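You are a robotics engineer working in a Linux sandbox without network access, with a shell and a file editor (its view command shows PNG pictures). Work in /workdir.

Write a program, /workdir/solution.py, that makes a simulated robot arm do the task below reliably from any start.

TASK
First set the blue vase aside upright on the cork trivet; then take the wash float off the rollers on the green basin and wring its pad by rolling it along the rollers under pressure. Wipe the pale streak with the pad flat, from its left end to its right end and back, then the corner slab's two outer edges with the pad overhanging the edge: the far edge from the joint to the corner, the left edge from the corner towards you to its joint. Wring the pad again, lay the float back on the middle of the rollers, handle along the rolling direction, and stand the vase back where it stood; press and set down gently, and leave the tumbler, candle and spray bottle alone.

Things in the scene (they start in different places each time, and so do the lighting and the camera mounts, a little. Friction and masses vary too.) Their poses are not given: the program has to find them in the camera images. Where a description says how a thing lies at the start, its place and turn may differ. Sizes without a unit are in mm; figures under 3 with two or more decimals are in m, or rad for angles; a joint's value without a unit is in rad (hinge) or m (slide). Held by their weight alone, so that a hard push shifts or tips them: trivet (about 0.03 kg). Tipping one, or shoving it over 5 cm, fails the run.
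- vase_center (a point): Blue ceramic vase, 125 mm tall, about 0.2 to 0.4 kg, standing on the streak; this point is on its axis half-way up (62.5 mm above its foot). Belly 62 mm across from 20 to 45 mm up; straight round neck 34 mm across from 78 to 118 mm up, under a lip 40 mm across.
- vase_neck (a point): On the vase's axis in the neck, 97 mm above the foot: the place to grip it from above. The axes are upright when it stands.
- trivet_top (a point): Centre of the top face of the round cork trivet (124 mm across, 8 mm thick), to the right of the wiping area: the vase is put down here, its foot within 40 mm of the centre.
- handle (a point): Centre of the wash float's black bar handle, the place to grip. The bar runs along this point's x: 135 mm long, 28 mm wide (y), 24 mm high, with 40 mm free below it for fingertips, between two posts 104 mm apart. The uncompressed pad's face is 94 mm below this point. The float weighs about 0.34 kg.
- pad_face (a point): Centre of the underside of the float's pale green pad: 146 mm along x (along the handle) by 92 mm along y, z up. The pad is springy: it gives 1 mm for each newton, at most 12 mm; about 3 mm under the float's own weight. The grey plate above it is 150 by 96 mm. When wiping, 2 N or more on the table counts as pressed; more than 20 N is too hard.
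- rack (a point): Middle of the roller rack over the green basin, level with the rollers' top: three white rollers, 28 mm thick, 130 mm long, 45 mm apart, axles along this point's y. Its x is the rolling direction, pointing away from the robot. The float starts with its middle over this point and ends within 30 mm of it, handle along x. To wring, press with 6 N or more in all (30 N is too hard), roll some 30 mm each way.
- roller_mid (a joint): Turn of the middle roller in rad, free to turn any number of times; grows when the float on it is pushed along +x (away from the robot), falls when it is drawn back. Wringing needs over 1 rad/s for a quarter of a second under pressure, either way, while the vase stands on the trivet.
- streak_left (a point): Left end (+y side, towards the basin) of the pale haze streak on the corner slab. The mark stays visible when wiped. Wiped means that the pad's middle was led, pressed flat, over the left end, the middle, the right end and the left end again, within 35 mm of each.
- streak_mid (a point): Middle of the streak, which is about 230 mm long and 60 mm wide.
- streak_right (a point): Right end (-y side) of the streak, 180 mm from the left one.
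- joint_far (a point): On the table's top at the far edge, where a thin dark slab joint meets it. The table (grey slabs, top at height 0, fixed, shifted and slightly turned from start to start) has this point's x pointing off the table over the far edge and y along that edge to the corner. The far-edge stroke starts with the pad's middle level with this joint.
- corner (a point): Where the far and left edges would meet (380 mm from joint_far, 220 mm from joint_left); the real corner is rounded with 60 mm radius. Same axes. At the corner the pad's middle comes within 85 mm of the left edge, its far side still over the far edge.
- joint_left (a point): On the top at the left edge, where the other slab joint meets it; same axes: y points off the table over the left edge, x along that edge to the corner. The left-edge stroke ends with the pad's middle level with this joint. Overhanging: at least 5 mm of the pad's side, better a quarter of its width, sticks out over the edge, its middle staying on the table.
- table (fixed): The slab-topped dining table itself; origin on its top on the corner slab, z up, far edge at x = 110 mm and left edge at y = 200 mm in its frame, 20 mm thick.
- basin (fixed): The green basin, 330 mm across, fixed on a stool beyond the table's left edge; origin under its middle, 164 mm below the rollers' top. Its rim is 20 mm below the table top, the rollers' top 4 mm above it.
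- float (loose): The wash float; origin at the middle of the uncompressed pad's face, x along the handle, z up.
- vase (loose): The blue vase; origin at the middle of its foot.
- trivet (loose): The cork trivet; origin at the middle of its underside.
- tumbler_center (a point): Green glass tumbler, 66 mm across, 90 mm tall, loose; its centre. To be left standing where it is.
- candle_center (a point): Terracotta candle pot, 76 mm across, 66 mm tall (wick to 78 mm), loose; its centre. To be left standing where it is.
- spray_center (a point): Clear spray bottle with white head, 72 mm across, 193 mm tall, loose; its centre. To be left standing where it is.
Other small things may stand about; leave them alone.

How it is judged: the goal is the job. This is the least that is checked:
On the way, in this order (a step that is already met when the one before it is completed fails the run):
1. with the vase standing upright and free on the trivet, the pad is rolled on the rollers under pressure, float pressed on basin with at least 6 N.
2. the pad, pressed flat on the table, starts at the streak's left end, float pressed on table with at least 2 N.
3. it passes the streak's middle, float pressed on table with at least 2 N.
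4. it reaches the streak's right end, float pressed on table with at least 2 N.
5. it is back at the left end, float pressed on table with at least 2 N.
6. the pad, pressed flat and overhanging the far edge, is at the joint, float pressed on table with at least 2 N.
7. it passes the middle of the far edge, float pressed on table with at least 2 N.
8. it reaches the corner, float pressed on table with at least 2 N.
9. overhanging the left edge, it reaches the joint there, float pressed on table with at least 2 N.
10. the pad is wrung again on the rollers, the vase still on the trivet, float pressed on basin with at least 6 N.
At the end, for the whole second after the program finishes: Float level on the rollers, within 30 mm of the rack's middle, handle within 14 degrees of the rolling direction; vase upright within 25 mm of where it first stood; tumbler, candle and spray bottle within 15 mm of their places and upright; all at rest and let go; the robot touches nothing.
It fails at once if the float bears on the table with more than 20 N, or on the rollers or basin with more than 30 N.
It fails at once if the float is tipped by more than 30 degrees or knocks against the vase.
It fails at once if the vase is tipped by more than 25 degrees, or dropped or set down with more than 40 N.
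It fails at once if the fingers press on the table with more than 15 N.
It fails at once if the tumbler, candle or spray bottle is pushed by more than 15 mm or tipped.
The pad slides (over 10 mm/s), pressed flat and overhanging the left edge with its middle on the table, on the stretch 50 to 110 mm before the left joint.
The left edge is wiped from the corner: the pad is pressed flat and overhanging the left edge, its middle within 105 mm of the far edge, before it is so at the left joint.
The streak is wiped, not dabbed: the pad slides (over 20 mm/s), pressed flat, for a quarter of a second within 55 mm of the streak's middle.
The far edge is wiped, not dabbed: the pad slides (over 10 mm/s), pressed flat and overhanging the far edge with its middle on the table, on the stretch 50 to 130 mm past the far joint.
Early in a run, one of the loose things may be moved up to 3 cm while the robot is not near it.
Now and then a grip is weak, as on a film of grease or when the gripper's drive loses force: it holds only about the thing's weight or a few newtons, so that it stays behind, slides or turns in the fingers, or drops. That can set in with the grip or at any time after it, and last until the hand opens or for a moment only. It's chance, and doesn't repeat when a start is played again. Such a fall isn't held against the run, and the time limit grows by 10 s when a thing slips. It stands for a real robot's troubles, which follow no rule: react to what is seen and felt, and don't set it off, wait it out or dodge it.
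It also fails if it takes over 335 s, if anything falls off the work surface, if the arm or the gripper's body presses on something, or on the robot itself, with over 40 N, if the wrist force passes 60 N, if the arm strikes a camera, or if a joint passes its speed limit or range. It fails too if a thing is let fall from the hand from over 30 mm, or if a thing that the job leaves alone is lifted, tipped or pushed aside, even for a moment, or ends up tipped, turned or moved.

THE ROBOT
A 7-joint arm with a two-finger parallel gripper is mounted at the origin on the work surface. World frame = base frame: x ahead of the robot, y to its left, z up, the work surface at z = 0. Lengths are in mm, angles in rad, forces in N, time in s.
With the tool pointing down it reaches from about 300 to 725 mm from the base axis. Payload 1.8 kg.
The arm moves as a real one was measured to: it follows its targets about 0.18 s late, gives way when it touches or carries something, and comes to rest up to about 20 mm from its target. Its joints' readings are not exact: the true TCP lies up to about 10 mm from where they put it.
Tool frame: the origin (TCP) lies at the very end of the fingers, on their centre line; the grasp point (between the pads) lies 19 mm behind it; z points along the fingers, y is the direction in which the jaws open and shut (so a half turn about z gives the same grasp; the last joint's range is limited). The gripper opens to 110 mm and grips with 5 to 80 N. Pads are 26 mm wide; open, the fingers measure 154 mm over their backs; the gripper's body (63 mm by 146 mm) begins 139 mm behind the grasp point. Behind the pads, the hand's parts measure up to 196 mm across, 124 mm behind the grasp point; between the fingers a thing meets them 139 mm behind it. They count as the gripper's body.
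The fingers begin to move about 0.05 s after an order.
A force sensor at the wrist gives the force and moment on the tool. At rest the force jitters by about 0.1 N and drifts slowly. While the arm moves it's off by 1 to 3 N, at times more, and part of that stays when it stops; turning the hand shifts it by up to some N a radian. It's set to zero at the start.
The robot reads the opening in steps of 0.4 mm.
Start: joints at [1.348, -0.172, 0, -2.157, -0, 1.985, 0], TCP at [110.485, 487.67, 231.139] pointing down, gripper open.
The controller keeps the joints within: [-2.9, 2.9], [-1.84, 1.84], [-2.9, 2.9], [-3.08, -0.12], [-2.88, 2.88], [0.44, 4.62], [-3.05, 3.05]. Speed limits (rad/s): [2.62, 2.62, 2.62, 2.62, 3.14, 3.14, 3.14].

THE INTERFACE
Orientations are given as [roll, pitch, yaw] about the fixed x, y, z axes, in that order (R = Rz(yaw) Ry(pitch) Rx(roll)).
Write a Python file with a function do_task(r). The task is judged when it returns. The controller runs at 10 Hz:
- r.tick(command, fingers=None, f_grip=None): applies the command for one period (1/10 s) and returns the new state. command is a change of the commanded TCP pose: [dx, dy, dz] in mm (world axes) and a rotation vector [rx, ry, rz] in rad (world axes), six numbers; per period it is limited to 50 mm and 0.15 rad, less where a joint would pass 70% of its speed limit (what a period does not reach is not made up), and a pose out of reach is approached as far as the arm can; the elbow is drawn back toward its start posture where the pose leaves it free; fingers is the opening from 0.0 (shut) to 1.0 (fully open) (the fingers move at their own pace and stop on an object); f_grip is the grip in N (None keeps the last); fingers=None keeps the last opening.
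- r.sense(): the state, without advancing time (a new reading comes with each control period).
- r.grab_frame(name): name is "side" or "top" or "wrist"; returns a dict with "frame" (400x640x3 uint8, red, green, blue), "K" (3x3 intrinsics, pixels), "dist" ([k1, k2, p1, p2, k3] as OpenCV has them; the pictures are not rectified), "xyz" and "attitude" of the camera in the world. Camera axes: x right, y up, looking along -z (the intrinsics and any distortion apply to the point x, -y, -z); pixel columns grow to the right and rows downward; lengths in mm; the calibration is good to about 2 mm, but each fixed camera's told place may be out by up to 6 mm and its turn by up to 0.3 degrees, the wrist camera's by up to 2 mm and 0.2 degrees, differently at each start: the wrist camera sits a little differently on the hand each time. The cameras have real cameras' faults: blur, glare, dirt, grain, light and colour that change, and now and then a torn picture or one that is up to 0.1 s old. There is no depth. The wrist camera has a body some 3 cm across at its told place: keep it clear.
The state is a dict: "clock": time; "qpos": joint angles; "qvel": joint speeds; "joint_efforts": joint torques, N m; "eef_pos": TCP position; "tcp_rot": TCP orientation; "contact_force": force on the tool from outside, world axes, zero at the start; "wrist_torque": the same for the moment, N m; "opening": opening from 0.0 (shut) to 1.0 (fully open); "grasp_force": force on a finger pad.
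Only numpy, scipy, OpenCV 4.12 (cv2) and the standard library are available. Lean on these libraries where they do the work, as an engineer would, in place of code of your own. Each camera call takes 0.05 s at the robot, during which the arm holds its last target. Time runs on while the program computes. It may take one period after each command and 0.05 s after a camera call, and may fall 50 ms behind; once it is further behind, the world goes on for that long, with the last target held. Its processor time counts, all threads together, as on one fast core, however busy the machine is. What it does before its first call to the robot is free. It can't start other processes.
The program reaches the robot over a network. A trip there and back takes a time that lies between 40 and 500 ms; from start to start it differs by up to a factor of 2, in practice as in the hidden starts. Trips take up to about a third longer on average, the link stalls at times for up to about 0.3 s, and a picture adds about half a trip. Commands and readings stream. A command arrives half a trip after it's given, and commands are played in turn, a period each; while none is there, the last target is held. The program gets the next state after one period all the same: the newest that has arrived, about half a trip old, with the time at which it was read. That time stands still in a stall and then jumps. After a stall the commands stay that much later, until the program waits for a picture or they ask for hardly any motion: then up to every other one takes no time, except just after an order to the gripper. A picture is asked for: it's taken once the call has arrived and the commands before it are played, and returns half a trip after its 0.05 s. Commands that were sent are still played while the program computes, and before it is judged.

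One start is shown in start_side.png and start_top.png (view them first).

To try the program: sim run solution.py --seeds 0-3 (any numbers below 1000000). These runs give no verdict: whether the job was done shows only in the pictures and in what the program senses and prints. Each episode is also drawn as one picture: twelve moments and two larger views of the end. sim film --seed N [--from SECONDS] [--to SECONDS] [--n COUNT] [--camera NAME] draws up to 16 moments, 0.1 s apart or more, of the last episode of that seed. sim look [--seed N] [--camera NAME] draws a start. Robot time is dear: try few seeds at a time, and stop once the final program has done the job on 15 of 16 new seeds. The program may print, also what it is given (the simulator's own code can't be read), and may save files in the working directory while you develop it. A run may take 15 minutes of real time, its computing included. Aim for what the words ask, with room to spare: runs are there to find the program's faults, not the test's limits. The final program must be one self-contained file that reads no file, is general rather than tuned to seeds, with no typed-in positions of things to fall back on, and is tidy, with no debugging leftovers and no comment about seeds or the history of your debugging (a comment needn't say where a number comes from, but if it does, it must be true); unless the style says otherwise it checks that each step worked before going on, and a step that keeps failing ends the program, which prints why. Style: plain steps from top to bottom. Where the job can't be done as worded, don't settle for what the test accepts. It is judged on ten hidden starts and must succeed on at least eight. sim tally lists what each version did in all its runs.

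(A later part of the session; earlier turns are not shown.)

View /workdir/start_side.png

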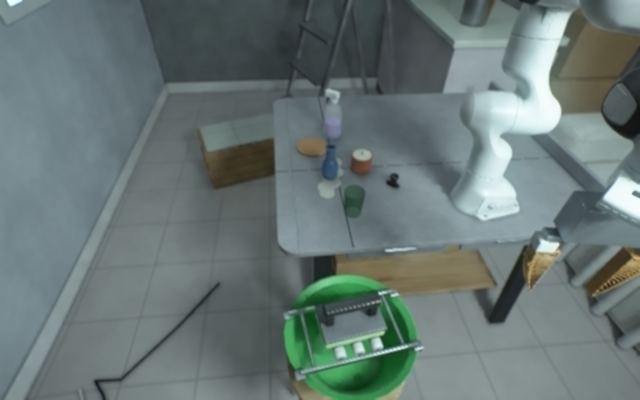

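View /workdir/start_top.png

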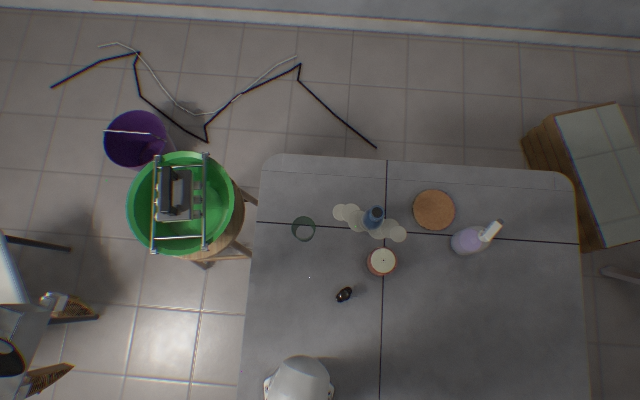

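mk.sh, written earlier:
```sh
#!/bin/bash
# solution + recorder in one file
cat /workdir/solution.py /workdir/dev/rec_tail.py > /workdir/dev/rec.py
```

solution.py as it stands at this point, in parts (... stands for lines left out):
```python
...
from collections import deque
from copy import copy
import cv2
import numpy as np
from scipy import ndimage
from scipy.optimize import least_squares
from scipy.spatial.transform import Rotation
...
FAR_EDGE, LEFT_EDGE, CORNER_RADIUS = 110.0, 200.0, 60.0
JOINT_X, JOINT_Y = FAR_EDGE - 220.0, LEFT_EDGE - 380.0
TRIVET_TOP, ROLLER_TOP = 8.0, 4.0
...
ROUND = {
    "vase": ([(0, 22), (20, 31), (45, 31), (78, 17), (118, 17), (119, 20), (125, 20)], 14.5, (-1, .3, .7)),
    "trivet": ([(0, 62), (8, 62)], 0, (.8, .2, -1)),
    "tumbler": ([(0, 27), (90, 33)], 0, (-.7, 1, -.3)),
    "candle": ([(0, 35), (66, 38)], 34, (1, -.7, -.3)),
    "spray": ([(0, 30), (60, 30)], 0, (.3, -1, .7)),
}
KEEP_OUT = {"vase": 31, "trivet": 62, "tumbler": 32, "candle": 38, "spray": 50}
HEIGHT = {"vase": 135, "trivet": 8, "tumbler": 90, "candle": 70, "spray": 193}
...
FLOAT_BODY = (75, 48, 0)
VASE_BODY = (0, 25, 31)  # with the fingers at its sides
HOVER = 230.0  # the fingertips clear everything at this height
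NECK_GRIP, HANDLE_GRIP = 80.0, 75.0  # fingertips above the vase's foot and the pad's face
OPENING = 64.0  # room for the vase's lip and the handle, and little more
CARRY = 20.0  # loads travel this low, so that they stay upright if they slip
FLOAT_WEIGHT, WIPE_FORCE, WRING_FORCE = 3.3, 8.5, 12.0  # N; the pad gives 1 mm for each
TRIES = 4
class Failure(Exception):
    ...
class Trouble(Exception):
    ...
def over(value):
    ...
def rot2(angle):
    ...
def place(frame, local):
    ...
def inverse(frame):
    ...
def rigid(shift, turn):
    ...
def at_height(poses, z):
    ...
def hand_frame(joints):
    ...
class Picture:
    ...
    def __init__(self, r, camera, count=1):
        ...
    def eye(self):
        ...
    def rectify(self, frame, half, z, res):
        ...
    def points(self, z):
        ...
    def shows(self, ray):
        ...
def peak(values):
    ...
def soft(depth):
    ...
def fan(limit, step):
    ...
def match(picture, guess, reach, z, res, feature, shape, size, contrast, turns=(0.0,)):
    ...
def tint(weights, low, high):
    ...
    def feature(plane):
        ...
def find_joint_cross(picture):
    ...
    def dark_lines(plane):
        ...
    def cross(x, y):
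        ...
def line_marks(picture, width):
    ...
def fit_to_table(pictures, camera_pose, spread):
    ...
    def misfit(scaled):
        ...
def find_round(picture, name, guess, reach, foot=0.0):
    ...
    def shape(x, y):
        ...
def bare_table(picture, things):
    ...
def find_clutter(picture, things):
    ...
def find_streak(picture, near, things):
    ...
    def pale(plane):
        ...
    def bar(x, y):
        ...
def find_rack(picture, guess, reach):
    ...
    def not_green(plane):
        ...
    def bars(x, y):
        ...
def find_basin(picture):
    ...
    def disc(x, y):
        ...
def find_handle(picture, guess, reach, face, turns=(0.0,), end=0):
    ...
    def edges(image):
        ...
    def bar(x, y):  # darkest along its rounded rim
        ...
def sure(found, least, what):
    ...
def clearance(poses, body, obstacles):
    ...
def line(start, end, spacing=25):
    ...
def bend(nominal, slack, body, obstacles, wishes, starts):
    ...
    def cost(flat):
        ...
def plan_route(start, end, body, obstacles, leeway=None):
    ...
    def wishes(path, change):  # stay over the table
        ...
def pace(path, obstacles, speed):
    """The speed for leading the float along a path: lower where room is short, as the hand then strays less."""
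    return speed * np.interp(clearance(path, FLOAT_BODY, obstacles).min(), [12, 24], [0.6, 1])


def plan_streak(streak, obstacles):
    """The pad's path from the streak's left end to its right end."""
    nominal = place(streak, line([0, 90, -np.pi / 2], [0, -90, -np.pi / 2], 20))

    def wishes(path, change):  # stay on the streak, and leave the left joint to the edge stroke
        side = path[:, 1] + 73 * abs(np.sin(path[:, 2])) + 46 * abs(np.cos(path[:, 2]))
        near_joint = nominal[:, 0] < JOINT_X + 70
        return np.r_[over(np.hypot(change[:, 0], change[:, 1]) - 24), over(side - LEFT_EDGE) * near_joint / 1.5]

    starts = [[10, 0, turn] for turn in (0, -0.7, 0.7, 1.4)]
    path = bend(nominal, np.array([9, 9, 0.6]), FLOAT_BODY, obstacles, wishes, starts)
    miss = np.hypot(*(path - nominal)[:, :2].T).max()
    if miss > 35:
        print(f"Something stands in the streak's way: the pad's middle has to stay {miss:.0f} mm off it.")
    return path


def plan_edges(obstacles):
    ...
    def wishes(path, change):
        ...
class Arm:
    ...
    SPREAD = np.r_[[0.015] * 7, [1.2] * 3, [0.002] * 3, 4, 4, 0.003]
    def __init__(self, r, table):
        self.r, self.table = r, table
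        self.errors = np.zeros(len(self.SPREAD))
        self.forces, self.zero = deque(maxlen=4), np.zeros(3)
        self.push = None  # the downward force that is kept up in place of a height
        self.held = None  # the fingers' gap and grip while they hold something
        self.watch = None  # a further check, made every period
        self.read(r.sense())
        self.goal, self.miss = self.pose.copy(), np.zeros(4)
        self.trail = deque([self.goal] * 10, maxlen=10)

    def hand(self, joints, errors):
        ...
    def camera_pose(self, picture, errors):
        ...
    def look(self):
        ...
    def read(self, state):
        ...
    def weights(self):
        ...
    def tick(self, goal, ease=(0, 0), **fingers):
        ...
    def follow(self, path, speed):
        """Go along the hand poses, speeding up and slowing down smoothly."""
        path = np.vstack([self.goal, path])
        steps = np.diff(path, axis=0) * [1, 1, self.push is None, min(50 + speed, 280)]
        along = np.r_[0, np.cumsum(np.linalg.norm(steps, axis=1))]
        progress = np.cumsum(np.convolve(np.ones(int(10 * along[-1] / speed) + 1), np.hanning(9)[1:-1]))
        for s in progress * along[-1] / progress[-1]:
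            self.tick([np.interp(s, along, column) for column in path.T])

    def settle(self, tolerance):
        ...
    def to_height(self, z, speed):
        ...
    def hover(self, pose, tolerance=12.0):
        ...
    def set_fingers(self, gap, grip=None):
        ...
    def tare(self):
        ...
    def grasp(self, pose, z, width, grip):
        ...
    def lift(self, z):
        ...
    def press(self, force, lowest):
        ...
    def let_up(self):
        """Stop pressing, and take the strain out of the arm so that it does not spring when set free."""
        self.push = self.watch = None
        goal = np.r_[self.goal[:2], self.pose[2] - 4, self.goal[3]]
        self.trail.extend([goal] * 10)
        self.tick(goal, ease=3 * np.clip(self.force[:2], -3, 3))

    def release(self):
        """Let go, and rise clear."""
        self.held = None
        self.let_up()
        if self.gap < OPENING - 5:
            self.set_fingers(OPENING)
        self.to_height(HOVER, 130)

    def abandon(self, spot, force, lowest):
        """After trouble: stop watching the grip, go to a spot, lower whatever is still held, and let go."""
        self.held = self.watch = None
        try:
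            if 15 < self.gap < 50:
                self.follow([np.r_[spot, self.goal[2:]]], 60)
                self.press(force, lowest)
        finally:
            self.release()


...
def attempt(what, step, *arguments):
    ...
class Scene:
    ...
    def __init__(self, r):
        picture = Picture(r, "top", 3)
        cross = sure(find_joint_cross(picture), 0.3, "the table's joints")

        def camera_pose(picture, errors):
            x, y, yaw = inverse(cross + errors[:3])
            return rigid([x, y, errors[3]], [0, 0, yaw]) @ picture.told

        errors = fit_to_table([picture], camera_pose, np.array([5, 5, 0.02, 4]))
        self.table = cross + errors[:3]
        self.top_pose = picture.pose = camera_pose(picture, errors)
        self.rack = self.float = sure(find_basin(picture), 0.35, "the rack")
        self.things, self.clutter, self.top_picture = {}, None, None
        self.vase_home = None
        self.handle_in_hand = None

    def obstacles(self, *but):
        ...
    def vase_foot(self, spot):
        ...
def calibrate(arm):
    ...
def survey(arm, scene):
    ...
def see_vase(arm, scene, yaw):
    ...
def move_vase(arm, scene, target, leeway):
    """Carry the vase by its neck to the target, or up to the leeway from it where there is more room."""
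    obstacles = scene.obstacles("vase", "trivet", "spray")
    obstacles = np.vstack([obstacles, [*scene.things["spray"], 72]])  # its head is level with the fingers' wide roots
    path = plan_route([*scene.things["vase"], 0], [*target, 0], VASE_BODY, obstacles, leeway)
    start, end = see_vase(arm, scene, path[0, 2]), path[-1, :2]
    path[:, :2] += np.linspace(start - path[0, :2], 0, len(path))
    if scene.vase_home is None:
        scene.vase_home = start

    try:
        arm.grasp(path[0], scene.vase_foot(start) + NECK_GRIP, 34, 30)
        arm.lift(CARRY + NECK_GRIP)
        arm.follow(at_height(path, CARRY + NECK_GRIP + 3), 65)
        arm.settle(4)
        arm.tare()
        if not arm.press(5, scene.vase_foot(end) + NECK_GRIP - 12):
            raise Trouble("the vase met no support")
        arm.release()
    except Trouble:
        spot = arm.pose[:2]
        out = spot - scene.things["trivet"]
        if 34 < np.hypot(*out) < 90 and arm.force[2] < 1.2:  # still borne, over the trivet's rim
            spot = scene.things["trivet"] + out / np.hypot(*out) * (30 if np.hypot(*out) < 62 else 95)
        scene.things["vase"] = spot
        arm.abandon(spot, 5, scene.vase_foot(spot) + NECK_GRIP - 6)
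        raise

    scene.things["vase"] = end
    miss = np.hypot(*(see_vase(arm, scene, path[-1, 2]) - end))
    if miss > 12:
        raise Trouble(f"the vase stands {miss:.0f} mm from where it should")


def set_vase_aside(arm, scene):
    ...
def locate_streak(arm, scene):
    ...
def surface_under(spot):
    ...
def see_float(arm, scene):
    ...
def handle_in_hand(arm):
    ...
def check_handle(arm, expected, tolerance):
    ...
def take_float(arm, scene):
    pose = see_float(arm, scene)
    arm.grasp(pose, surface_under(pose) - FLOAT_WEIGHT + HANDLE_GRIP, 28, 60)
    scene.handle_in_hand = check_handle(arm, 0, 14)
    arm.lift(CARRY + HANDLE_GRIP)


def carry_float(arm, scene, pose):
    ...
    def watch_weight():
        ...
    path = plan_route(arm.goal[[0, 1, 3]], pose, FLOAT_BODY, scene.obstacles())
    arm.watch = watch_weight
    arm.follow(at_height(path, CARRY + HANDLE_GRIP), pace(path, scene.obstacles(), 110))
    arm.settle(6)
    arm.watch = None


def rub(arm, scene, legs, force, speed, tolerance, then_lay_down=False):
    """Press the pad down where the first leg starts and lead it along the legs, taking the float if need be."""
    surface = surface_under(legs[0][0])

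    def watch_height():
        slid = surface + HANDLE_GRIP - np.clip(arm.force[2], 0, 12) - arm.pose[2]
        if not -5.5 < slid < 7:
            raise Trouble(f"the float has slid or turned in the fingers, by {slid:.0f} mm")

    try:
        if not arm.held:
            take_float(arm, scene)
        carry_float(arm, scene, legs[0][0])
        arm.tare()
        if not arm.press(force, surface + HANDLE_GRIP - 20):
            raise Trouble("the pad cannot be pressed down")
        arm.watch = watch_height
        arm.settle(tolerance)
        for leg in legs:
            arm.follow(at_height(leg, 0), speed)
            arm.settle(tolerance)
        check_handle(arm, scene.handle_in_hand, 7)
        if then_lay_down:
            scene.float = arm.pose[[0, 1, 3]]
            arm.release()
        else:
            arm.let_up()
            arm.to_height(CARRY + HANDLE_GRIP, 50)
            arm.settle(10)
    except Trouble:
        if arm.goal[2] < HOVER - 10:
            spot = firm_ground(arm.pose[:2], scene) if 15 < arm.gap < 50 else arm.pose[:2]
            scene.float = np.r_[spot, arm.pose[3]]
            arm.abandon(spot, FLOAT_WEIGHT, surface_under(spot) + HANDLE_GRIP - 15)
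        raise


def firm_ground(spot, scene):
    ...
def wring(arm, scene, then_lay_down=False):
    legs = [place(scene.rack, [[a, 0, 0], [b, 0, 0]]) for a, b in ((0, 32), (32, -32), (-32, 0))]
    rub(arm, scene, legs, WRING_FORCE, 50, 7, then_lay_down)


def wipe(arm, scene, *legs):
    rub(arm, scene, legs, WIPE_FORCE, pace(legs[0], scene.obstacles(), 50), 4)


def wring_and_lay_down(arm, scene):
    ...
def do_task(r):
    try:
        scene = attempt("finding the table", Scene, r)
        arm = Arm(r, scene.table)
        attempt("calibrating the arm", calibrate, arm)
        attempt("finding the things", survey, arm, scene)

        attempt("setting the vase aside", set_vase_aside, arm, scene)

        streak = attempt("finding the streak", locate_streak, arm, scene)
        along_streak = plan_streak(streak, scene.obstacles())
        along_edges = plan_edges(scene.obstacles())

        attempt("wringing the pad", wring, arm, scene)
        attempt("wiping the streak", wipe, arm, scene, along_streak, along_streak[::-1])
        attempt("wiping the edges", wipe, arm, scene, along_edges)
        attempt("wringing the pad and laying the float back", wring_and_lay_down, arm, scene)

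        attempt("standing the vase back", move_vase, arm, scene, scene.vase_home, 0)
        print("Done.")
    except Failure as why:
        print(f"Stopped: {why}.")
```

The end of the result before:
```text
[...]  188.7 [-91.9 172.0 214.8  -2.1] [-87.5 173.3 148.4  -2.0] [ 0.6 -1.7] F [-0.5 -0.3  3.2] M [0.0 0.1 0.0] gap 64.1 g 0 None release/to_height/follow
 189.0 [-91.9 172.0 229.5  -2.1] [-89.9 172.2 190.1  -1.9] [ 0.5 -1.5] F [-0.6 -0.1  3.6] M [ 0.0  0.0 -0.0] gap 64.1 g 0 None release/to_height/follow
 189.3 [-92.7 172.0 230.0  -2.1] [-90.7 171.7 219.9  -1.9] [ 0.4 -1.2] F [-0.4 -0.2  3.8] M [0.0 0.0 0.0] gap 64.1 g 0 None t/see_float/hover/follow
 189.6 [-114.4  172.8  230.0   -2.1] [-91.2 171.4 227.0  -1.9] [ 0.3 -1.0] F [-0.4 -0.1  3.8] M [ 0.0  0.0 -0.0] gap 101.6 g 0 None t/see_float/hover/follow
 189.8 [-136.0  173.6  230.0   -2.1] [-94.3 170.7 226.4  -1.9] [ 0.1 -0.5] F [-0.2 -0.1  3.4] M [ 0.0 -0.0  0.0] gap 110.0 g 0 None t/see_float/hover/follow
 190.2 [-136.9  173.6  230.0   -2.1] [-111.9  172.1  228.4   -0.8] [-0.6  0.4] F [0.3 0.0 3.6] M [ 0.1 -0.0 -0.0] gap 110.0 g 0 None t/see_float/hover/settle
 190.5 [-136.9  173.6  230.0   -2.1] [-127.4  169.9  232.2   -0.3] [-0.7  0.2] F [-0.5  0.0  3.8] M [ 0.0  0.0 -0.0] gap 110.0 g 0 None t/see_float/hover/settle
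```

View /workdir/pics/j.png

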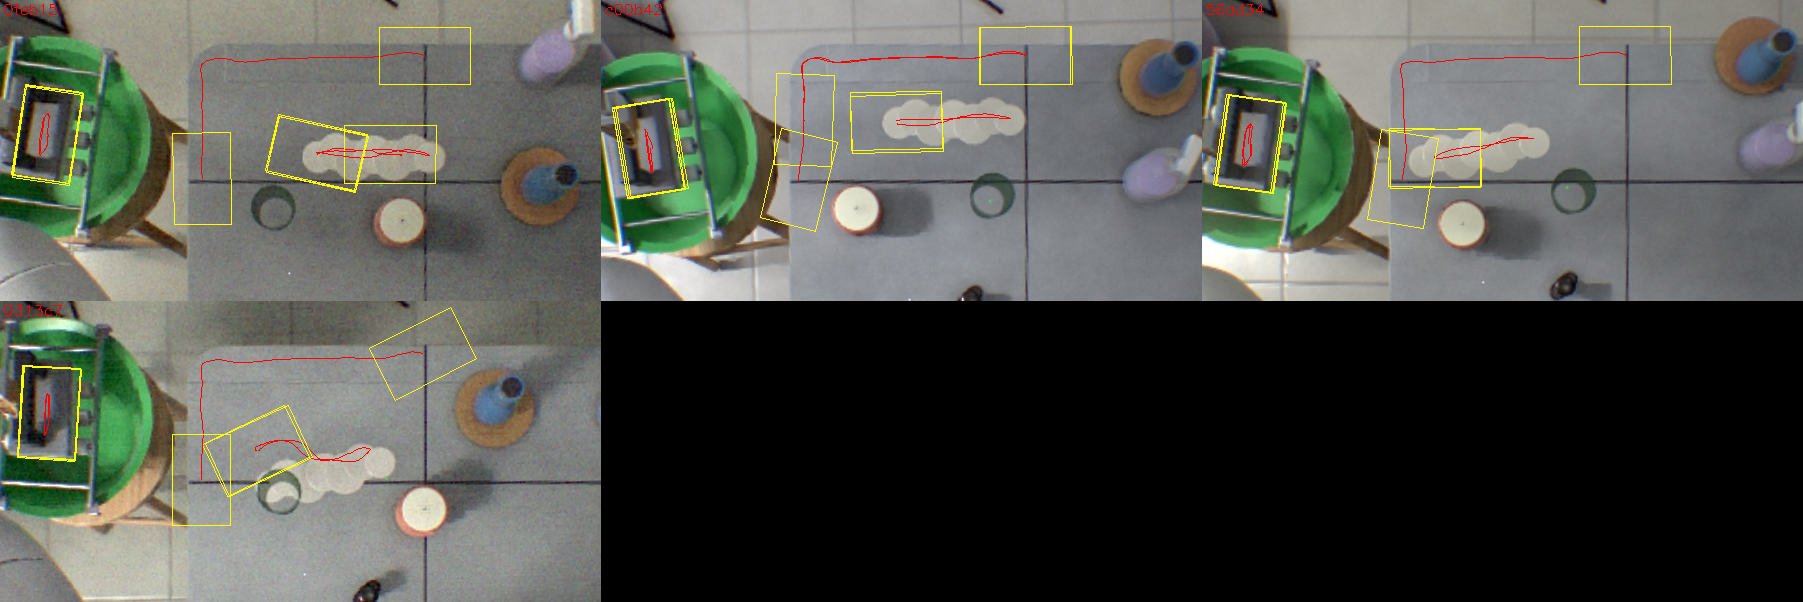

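```bash
cd /workdir; python3 - <<'E'
s=open('solution.py').read()
def rep(a,b):
    global s
    assert s.count(a)==1,(s.count(a),a); s=s.replace(a,b)
rep('''        """Go along the hand poses, speeding up and slowing down smoothly."""
        path = np.vstack([self.goal, path])
        steps = np.diff(path, axis=0) * [1, 1, self.push is None, min(50 + speed, 280)]
        along = np.r_[0, np.cumsum(np.linalg.norm(steps, axis=1))]
        progress = np.cumsum(np.convolve(np.ones(int(10 * along[-1] / speed) + 1), np.hanning(9)[1:-1]))
        for s in progress * along[-1] / progress[-1]:
            self.tick([np.interp(s, along, column) for column in path.T])
''','''        """Go along the hand poses at one speed, or one for each, starting and stopping smoothly."""
        path = np.vstack([self.goal, path])
        steps = np.diff(path, axis=0)
        lengths = np.linalg.norm(steps[:, :3] * self.weights[:3], axis=1)
        turns = abs(steps[:, 3]) * np.minimum(60 + speed, 280)
        due = np.r_[0, np.cumsum(np.maximum(lengths, turns) / speed)]
        progress = np.cumsum(np.convolve(np.ones(int(10 * due[-1]) + 1), np.hanning(9)[1:-1]))
        for moment in progress * due[-1] / progress[-1]:
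            self.tick([np.interp(moment, due, column) for column in path.T])
''')
rep('''    """The speed for leading the float along a path: lower where room is short, as the hand then strays less."""
    return speed * np.interp(clearance(path, FLOAT_BODY, obstacles).min(), [12, 24], [0.6, 1])
''','''    """Speeds for leading the float along a path: lower where room is short, as the hand then strays less."""
    gaps = ndimage.minimum_filter1d(clearance(path, FLOAT_BODY, obstacles).min(axis=1), 3)
    return speed * np.interp(gaps, [9, 26], [0.35, 1])
''')
rep('''    """The pad's path from the streak's left end to its right end."""''','''    """The pad's path from the streak's left end to its right end, and whether it keeps near enough to it."""''')
rep('''    miss = np.hypot(*(path - nominal)[:, :2].T).max()
    if miss > 35:
        print(f"Something stands in the streak's way: the pad's middle has to stay {miss:.0f} mm off it.")
    return path
''','''    if np.hypot(*(path - nominal)[[0, len(path) // 2, -1], :2].T).max() < 36:
        return path, True
    return bend(nominal, slack, FLOAT_BODY, obstacles + [0, 0, 10], wishes, starts), False
''')
rep('''    starts = [[10, 0, turn] for turn in (0, -0.7, 0.7, 1.4)]
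    path = bend(nominal, np.array([9, 9, 0.6]), FLOAT_BODY''','''    slack, starts = np.array([9, 9, 0.6]), [[10, 0, turn] for turn in (0, -0.7, 0.7, 1.4)]
    path = bend(nominal, slack, FLOAT_BODY''')
rep("line([0, 90, -np.pi / 2], [0, -90, -np.pi / 2], 20))","np.linspace([0, 90, -np.pi / 2], [0, -90, -np.pi / 2], 11))")
rep('''        self.held = self.watch = None
        try:
            if 15 < self.gap < 50:
''','''        self.held = None
        try:
            self.let_up()
            if 15 < self.gap < 50:
''')
rep('''        goal = np.r_[self.goal[:2], self.pose[2] - 4, self.goal[3]]
''','''        goal = np.r_[self.goal[:2], max(self.goal[2], self.pose[2] - 4), self.goal[3]]
''')
rep('arm.abandon(spot, 5, scene','arm.abandon(spot, 2.2, scene')
rep('''    scene.handle_in_hand = check_handle(arm, 0, 14)
''','''    scene.handle_in_hand = check_handle(arm, 0, 14)
    scene.pad_below_hand = arm.pose[2] - surface_under(pose) + FLOAT_WEIGHT
''')
rep("        self.handle_in_hand = None\n","        self.handle_in_hand = self.pad_below_hand = None\n")
rep("slid = surface + HANDLE_GRIP - np.clip","slid = surface + scene.pad_below_hand - np.clip")
rep("if not -5.5 < slid < 7:","if abs(slid) > 6:")
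rep('''def rub(arm, scene, legs, force, speed, tolerance,''','''def rub(arm, scene, legs, force, tolerance,''')
rep('''            arm.follow(at_height(leg, 0), speed)
''','''            speeds = pace(leg, scene.obstacles(), 50)
            middle = slice(len(leg) // 2, len(leg) // 2 + 2)
            speeds[middle] = np.maximum(speeds[middle], 34)  # however tight, a wipe and not a dab
            arm.follow(at_height(leg, 0), speeds)
''')
rep("WRING_FORCE, 50, 7, then_lay_down","WRING_FORCE, 7, then_lay_down")
rep("WIPE_FORCE, pace(legs[0], scene.obstacles(), 50), 4)","WIPE_FORCE, 4)")
rep("        along_streak = plan_streak(","        along_streak, reachable = plan_streak(")
rep('''        print("Done.")
''','''        print("Done." if reachable else "Not all done: part of the streak cannot be wiped without pushing a thing.")
''')
open('solution.py','w').write(s)
E
dev/mk.sh; time sim run dev/rec.py --seeds 20-23 | tee dev/r.log; python3 dev/judge.py $(grep saved dev/r.log | awk '{print $2}')
```

View /workdir/pics/j.png

```text
seed 20: ran (192.17 s, 4.42 s of it while the program computed)
  peaks (forces smoothed over 0.04 s; joint_speed as a share of its limit): {'wrist_N': 11.02, 'joint_speed': 0.43}
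  printed:
    Done.
    saved 9eec3f
seed 21: ran (28.66 s, 1.16 s of it while the program computed)
  peaks (forces smoothed over 0.04 s; joint_speed as a share of its limit): {'wrist_N': 1.55, 'joint_speed': 0.4}
  printed:
    Trouble while finding the things: cannot see the candle (score 0.27).
    Trouble while finding the things: cannot see the candle (score 0.27).
    Trouble while finding the things: cannot see the candle (score 0.27).
    Trouble while finding the things: cannot see the candle (score 0.27).
    Stopped: finding the things went wrong 4 times.
    saved 2e238c
seed 22: ran (188.2 s, 3.76 s of it while the program computed)
  peaks (forces smoothed over 0.04 s; joint_speed as a share of its limit): {'wrist_N': 12.19, 'joint_speed': 0.39}
  printed:
    Done.
    saved e3c300
seed 23: ran (278.89 s, 4.55 s of it while the program computed)
  peaks (forces smoothed over 0.04 s; joint_speed as a share of its limit): {'wrist_N': 12.34, 'joint_speed': 0.39}
  printed:
    Trouble while wiping the edges: the float does not lie right in the fingers.
    Trouble while wiping the edges: the float does not lie right in the fingers.
    Trouble while wiping the edges: the float has slid or turned in the fingers, by 6 mm.
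    Done.
    saved 5e81f7
seed 20 drawn, picture: /workdir/pics/film_29_20.png
seed 21 drawn, picture: /workdir/pics/film_29_21.png
seed 22 drawn, picture: /workdir/pics/film_29_22.png
seed 23 drawn, picture: /workdir/pics/film_29_23.png
4 run
===== 9eec3f t 189
 moved {'vase': 1.7, 'trivet': '?', 'tumbler': 0.5, 'candle': '?', 'spray': 3.3}
 min scores {'joint_cross': 0.57, 'rack': 0.74, 'basin': 0.74, 'roundvase': 0.79, 'roundtrivet': 0.58, 'roundtumbler': 0.9, 'roundcandle': 0.88, 'roundspray': 0.77, 'streak': 0.87} handle 0.6
 in hand [[-0.0, -0.0, -1.0, -1.0, -0.0, -0.0, -1.0, -0.0], [-0.0, -0.0, -0.0, 1.0, 1.0, -0.0, -0.0, -0.0]]
 streak [[-7.0, -147.7, -15.3, 0.87], [-5.6, -147.5, -14.4, 0.87]] clutter []
 wring t=70 F 9.6..12.8 slid -0.6..0.9 tilt 1.5 gap 278 roll -36..33 v -58..44
 wipe t=94 F 6.7..10.1 slid -0.2..0.8 tilt 0.5 gap 29 L 2 M 2 R 2 L 4 | left: inset 259 overhang -176 from joint 121
 wipe t=118 F 6.8..10.4 slid -0.7..0.9 tilt 1.0 gap 60 start 0 far inset 15..29 left inset 22..25 end 1
 wring_an t=143 F 9.0..13.8 slid -0.8..1.0 tilt 1.8 gap 278 roll -37..34 v -61..49
 carry float: gap 62 z 11..29 Fz max 0.9 | vase: gap 57 z 23..27 home err 1.5 on trivet 1.2 float [3.  1.5 0. ]
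===== 2e238c t 25
 moved {'vase': 0.1, 'trivet': 0.1, 'tumbler': 0.1, 'candle': '?', 'spray': 0.1}
 min scores {'joint_cross': 0.63, 'rack': 0.7, 'basin': 0.7, 'roundvase': 0.84, 'roundtrivet': 0.98, 'roundtumbler': 0.87, 'roundcandle': 0.27} handle 0
 in hand []
===== e3c300 t 185
 moved {'vase': 2.3, 'trivet': 0.1, 'tumbler': '?', 'candle': '?', 'spray': 0.1}
 min scores {'joint_cross': 0.58, 'rack': 0.71, 'basin': 0.71, 'roundvase': 0.78, 'roundtrivet': 0.59, 'roundtumbler': 0.91, 'roundcandle': 0.83, 'roundspray': 0.95, 'streak': 0.86} handle 0.48
 in hand [[-0.0, -0.0, -0.0, 0.0, 0.0, 0.0, -0.0, 0.0], [2.0, 2.0, 2.0, 4.0, 4.0, 2.0, 2.0, 2.0]]
 streak [[49.0, -19.0, 6.8, 0.88], [50.1, -20.8, 8.2, 0.86]] clutter [[-276.0, -83.0, 20.0]]
 wring t=72 F 9.3..14.2 slid -3.1..-1.7 tilt 1.5 gap 298 roll -34..35 v -58..45
 wipe t=93 F 6.5..9.4 slid -3.5..-2.1 tilt 1.4 gap 87 L 1 M 6 R 0 L 1 | left: inset 128 overhang -51 from joint 147
 wipe t=115 F 6.7..10.0 slid -3.9..-2.1 tilt 1.2 gap 48 start 2 far inset 14..29 left inset 18..26 end 1
 wring_an t=141 F 9.4..12.7 slid -3.7..-1.6 tilt 1.6 gap 297 roll -36..33 v -57..44
 carry float: gap 53 z 13..26 Fz max 0.4 | vase: gap 43 z 22..25 home err 2.2 on trivet 5.9 float [3.5 0.7 0.1]
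===== 5e81f7 t 275
 moved {'vase': '?', 'trivet': 0.1, 'tumbler': 1.8, 'candle': 0.2, 'spray': 1.6}
 min scores {'joint_cross': 0.56, 'rack': 0.75, 'basin': 0.75, 'roundvase': 0.77, 'roundtrivet': 0.58, 'roundtumbler': 0.92, 'roundcandle': 0.89, 'roundspray': 0.94, 'streak': 0.87} handle 0.53
 in hand [[-2.0, -2.0, -3.0, -3.0, -3.0, -3.0, -2.0, -2.0, -2.0, -2.0, -2.0, -1.0, -1.0, -0.0, -1.0, -1.0], [-3.0, -3.0, -2.0, 2.0, 13.0, 15.0, 10.0, 18.0, 18.0, 10.0, 16.0, 1.0, 1.0, 1.0, 1.0, 1.0]]
 streak [[-83.2, -18.2, -12.7, 0.87], [-82.9, -16.2, -12.1, 0.88]] clutter [[-280.0, -114.0, 15.0]]
 wring t=78 F 9.3..15.0 slid -0.4..1.5 tilt 1.3 gap 286 roll -35..32 v -56..44
 wipe t=99 F 6.5..10.8 slid -0.8..1.5 tilt 1.1 gap 9 L 2 M 6 R 25 L 0 | left: inset 128 overhang -47 from joint 46
 wipe t=167 F 6.6..9.0 slid 0.4..6.8 tilt 1.3 gap 75 start 2 far inset 11..30
 wipe t=204 F 6.7..10.8 slid -3.5..-2.0 tilt 1.3 gap 33 start -1 far inset 12..29 left inset 22..26 end 2
 wring_an t=229 F 9.1..13.7 slid -3.4..-1.9 tilt 1.6 gap 285 roll -34..33 v -65..48
 carry float: gap 34 z 15..26 Fz max 0.7 | vase: gap 27 z 23..26 home err 2.2 on trivet 7.4 float [ 3.2 -2.7  0.2]

real	6m31.534s
user	0m0.045s
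sys	0m0.004s
```

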